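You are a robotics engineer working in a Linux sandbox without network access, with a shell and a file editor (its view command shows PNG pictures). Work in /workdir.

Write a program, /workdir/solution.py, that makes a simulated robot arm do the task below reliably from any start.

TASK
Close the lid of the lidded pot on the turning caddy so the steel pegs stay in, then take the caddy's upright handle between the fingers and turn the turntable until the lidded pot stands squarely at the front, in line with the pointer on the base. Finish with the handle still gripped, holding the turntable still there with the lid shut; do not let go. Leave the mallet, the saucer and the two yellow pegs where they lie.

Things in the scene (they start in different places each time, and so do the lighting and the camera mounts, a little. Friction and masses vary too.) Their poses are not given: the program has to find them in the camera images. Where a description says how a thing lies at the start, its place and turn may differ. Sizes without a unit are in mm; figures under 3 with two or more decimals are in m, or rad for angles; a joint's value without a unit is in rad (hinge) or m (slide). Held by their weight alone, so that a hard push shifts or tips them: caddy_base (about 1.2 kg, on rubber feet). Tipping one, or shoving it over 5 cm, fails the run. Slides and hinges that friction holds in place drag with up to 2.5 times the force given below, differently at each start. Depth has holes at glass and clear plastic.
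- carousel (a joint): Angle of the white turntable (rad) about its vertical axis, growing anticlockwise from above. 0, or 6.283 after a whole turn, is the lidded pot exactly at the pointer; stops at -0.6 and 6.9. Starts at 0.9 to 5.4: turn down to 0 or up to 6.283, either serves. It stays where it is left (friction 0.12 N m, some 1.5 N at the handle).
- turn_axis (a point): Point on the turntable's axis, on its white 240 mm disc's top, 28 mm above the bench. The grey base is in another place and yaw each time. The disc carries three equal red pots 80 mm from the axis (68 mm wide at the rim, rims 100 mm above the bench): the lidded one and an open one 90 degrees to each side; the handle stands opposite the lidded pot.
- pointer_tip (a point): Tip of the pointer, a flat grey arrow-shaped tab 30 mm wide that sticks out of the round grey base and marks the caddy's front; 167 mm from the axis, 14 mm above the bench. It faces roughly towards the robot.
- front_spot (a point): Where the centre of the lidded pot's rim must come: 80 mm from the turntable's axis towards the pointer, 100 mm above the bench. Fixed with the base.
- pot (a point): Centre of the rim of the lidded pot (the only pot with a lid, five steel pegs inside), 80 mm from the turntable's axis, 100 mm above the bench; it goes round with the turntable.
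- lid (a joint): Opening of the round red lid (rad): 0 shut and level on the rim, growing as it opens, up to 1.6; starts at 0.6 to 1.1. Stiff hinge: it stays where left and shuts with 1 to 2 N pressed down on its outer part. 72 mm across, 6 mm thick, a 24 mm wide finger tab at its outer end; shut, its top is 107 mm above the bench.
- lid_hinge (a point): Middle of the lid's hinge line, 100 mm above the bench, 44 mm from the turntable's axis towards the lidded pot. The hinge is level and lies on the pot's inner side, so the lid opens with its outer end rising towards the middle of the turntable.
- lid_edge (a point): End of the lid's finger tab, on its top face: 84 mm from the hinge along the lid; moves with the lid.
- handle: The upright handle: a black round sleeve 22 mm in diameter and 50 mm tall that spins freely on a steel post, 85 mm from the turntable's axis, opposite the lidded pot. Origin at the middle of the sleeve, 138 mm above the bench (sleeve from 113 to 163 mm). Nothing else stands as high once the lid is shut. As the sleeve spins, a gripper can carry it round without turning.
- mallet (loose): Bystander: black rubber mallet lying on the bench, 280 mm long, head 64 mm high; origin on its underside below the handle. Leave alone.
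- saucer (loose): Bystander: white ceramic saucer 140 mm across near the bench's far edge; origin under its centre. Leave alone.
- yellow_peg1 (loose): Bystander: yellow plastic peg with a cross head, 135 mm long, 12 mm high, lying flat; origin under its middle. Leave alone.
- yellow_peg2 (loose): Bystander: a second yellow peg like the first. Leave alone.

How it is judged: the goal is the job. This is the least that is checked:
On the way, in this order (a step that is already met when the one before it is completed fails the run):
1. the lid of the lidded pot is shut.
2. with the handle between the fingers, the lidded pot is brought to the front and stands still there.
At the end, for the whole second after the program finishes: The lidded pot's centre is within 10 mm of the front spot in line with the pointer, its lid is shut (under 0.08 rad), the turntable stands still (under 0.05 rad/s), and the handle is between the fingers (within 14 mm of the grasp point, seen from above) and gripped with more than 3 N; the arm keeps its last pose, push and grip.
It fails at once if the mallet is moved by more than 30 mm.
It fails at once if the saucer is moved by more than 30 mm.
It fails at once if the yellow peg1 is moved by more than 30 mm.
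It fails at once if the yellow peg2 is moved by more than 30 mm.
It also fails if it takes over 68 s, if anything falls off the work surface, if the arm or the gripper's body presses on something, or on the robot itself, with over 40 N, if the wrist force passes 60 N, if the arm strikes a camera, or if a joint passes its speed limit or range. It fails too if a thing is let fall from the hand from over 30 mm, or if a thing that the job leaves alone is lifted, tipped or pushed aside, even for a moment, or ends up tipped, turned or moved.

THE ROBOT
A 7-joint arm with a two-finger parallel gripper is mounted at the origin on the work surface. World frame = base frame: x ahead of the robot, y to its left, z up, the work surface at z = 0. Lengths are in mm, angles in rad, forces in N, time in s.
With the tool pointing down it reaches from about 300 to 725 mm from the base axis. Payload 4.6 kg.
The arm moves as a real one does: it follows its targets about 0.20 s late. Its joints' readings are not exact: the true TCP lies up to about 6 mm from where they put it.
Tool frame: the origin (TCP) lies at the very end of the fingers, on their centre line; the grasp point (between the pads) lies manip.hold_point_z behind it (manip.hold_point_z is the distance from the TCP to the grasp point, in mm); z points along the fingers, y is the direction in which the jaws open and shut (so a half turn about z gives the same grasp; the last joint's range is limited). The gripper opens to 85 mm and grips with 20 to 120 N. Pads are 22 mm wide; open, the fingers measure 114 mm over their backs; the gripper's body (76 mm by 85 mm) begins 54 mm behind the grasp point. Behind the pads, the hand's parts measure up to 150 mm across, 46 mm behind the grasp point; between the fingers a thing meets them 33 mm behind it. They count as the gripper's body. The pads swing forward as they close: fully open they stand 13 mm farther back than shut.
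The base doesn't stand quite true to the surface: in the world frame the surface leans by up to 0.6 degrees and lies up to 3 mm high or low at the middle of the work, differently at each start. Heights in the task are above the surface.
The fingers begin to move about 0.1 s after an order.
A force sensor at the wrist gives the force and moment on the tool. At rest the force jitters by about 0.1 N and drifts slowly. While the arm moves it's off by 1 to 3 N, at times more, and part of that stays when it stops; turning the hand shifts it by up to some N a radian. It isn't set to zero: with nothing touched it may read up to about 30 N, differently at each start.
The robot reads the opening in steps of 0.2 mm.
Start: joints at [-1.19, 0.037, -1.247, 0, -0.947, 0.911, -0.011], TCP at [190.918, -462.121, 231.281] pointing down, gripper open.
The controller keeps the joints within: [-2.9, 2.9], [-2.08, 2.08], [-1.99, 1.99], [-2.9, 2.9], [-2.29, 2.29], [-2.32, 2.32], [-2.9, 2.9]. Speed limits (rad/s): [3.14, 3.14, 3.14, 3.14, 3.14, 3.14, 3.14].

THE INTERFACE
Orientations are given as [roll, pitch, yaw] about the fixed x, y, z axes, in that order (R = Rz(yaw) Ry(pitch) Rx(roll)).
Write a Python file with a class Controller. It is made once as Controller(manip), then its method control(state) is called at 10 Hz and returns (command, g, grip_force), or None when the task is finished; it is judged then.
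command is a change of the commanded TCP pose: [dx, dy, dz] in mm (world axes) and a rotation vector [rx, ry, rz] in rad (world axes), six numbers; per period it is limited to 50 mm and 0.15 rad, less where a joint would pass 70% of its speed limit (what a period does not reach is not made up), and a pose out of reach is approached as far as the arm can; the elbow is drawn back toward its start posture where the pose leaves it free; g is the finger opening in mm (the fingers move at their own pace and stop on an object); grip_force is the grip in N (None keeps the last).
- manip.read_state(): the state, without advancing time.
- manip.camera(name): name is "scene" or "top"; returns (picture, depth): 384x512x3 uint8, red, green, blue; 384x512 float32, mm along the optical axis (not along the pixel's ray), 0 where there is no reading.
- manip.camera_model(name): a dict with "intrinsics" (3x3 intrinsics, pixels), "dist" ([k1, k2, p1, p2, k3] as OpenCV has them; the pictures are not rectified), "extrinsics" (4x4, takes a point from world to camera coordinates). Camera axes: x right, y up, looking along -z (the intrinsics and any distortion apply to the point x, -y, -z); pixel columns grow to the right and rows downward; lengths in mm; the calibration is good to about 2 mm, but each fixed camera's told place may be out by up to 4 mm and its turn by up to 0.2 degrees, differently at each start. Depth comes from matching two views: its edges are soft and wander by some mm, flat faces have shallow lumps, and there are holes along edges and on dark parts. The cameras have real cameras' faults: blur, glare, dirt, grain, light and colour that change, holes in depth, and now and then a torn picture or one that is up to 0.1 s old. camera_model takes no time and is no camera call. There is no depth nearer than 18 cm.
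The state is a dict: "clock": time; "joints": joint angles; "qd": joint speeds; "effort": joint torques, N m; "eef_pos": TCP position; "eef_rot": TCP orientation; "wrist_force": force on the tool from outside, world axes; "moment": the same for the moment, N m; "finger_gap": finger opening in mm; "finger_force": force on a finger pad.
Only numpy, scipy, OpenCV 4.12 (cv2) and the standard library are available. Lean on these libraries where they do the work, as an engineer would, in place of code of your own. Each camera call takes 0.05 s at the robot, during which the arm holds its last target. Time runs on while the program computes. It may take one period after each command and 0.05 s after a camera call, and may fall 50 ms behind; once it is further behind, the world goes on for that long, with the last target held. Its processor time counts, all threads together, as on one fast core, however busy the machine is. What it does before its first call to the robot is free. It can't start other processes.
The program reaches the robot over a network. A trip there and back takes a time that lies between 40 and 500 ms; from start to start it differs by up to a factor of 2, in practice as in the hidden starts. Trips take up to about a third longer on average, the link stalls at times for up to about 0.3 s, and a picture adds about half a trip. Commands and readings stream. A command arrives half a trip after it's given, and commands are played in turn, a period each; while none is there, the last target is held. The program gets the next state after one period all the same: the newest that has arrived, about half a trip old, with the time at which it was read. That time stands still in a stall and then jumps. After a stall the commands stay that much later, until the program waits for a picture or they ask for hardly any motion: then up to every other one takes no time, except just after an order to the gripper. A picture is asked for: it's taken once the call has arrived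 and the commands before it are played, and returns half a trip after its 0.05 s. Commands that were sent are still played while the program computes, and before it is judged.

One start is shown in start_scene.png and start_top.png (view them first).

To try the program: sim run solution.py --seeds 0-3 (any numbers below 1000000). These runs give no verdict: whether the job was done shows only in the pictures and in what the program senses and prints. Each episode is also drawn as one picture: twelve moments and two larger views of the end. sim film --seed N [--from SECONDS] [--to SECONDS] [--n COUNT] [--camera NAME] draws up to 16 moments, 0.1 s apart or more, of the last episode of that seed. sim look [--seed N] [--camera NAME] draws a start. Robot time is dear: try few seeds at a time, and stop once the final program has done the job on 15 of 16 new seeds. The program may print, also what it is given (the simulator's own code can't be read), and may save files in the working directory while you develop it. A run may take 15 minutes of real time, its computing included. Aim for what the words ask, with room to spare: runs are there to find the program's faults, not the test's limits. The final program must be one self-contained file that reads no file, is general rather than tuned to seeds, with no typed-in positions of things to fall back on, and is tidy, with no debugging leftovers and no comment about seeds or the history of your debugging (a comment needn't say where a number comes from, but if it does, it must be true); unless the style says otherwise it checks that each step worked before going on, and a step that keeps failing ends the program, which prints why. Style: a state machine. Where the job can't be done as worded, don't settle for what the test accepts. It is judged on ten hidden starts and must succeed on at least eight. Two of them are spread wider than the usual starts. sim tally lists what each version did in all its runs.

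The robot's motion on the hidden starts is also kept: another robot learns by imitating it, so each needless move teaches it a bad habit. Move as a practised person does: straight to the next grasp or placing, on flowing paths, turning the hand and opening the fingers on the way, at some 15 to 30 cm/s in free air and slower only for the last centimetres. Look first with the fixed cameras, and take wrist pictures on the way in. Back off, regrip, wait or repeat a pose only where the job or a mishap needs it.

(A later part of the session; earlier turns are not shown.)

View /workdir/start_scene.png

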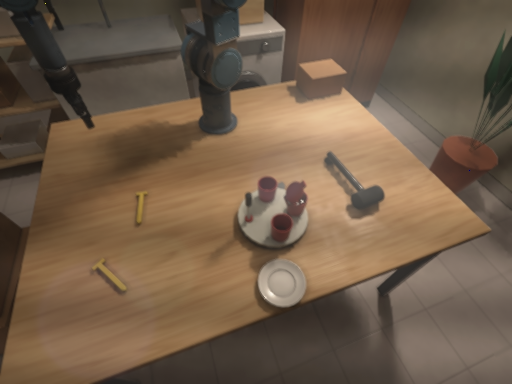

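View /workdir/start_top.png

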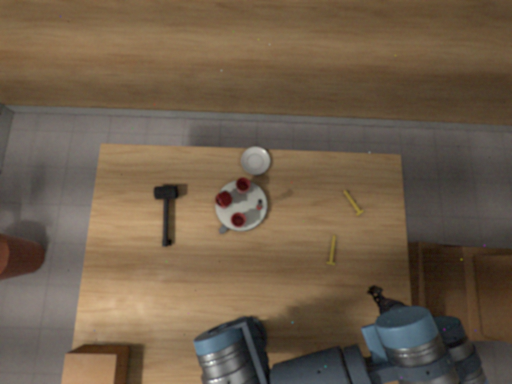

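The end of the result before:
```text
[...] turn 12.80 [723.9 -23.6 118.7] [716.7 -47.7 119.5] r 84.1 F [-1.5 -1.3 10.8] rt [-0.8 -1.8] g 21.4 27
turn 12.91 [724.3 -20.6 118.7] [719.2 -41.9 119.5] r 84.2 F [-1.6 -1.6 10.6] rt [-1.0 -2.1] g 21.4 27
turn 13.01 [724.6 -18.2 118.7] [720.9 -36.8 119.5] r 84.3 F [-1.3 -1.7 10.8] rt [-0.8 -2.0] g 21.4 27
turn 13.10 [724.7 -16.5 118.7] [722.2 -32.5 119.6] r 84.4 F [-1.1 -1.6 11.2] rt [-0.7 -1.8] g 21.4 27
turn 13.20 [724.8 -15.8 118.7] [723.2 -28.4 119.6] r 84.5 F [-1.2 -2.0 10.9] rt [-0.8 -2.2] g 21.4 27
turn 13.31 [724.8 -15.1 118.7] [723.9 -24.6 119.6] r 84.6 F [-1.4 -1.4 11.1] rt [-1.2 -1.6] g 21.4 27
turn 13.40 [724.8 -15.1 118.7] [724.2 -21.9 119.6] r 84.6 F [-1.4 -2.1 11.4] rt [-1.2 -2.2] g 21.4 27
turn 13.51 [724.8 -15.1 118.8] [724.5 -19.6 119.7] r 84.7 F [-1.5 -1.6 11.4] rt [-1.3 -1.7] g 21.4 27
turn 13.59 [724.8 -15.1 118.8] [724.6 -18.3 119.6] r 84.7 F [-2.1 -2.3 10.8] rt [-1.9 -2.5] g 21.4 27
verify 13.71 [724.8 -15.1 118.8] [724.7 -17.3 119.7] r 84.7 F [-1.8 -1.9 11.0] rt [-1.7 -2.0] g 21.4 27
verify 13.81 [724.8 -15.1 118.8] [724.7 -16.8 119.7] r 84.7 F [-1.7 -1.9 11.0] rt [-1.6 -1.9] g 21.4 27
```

View /workdir/pics/film_13_2.png

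```bash
cd /workdir; ls; sim tally; sim film --seed 0 --from 3.2 --to 8.5 --n 16
```

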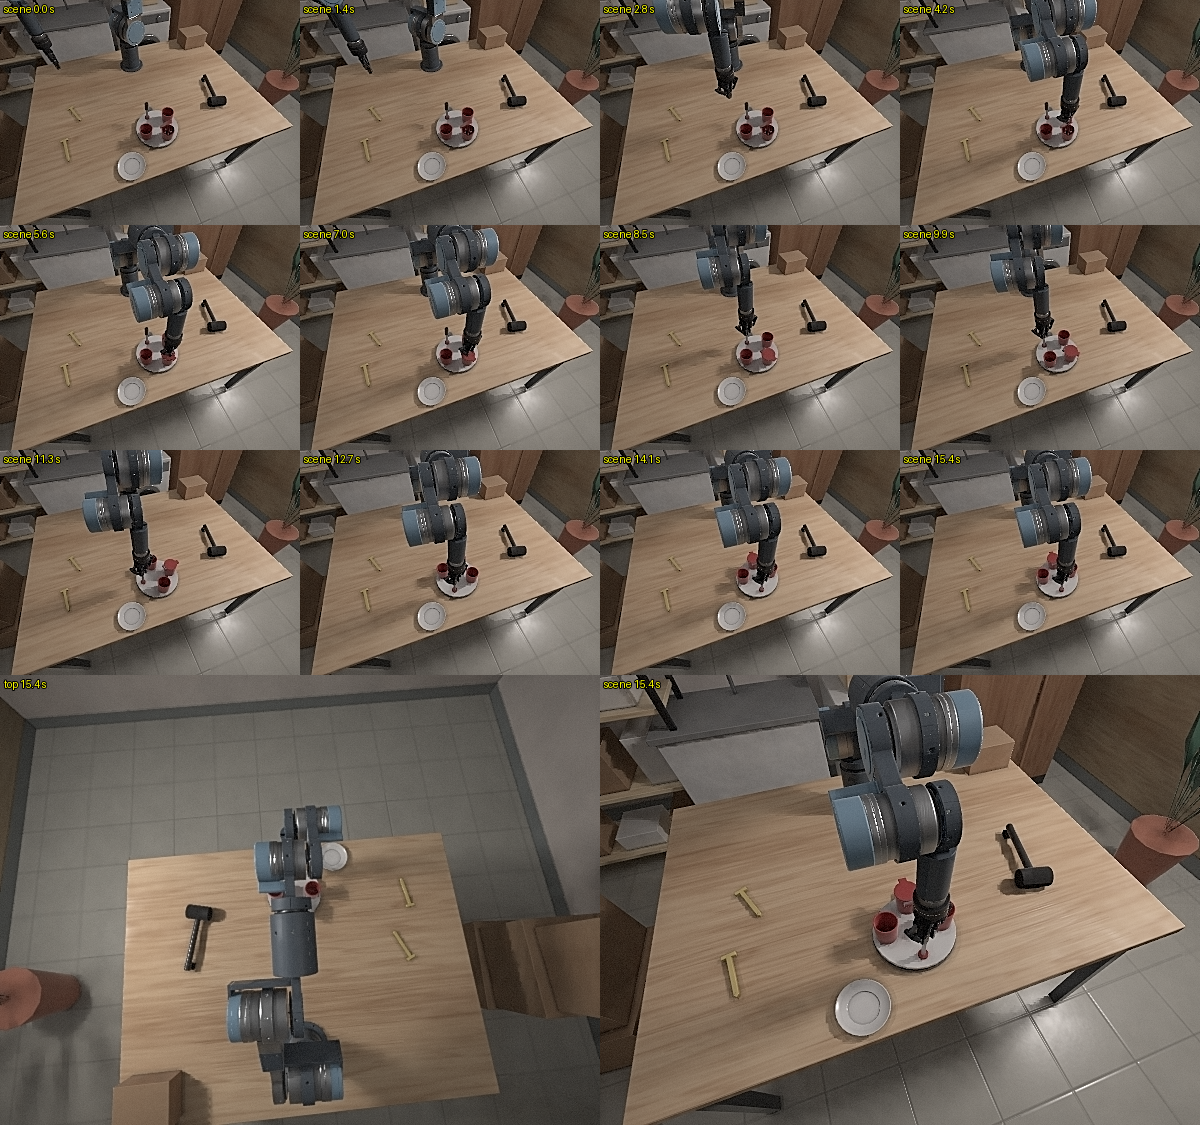

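```text
data
dev.py
go.sh
grab.py
lg.py
motion0.py
out.txt
pics
proto.py
reach.py
solution.py
start_scene.png
start_top.png
summ.py
util.py
v1.py
v2.py
v3.py
v4.py
v5.py
vision.py
wrap.py
version 1, grab.py: 6 runs, on seeds 0-5; peak wrist force 0 N, highest fall 0 mm, largest shift of a thing to be left alone 0 mm
version 2, proto.py: 2 runs, on seeds 2-3; peak wrist force 34 N, highest fall 0 mm, largest shift of a thing to be left alone 0 mm
version 3, reach.py: 1 runs, on seeds 0; peak wrist force 1 N, highest fall 0 mm, largest shift of a thing to be left alone 0 mm
version 4, dev.py: 4 runs, on seeds 0-3; peak wrist force 26 N, highest fall 0 mm, largest shift of a thing to be left alone 0 mm
The program as it stands hasn't run.
picture: /workdir/pics/part_0_0.png
```

View /workdir/pics/part_0_0.png

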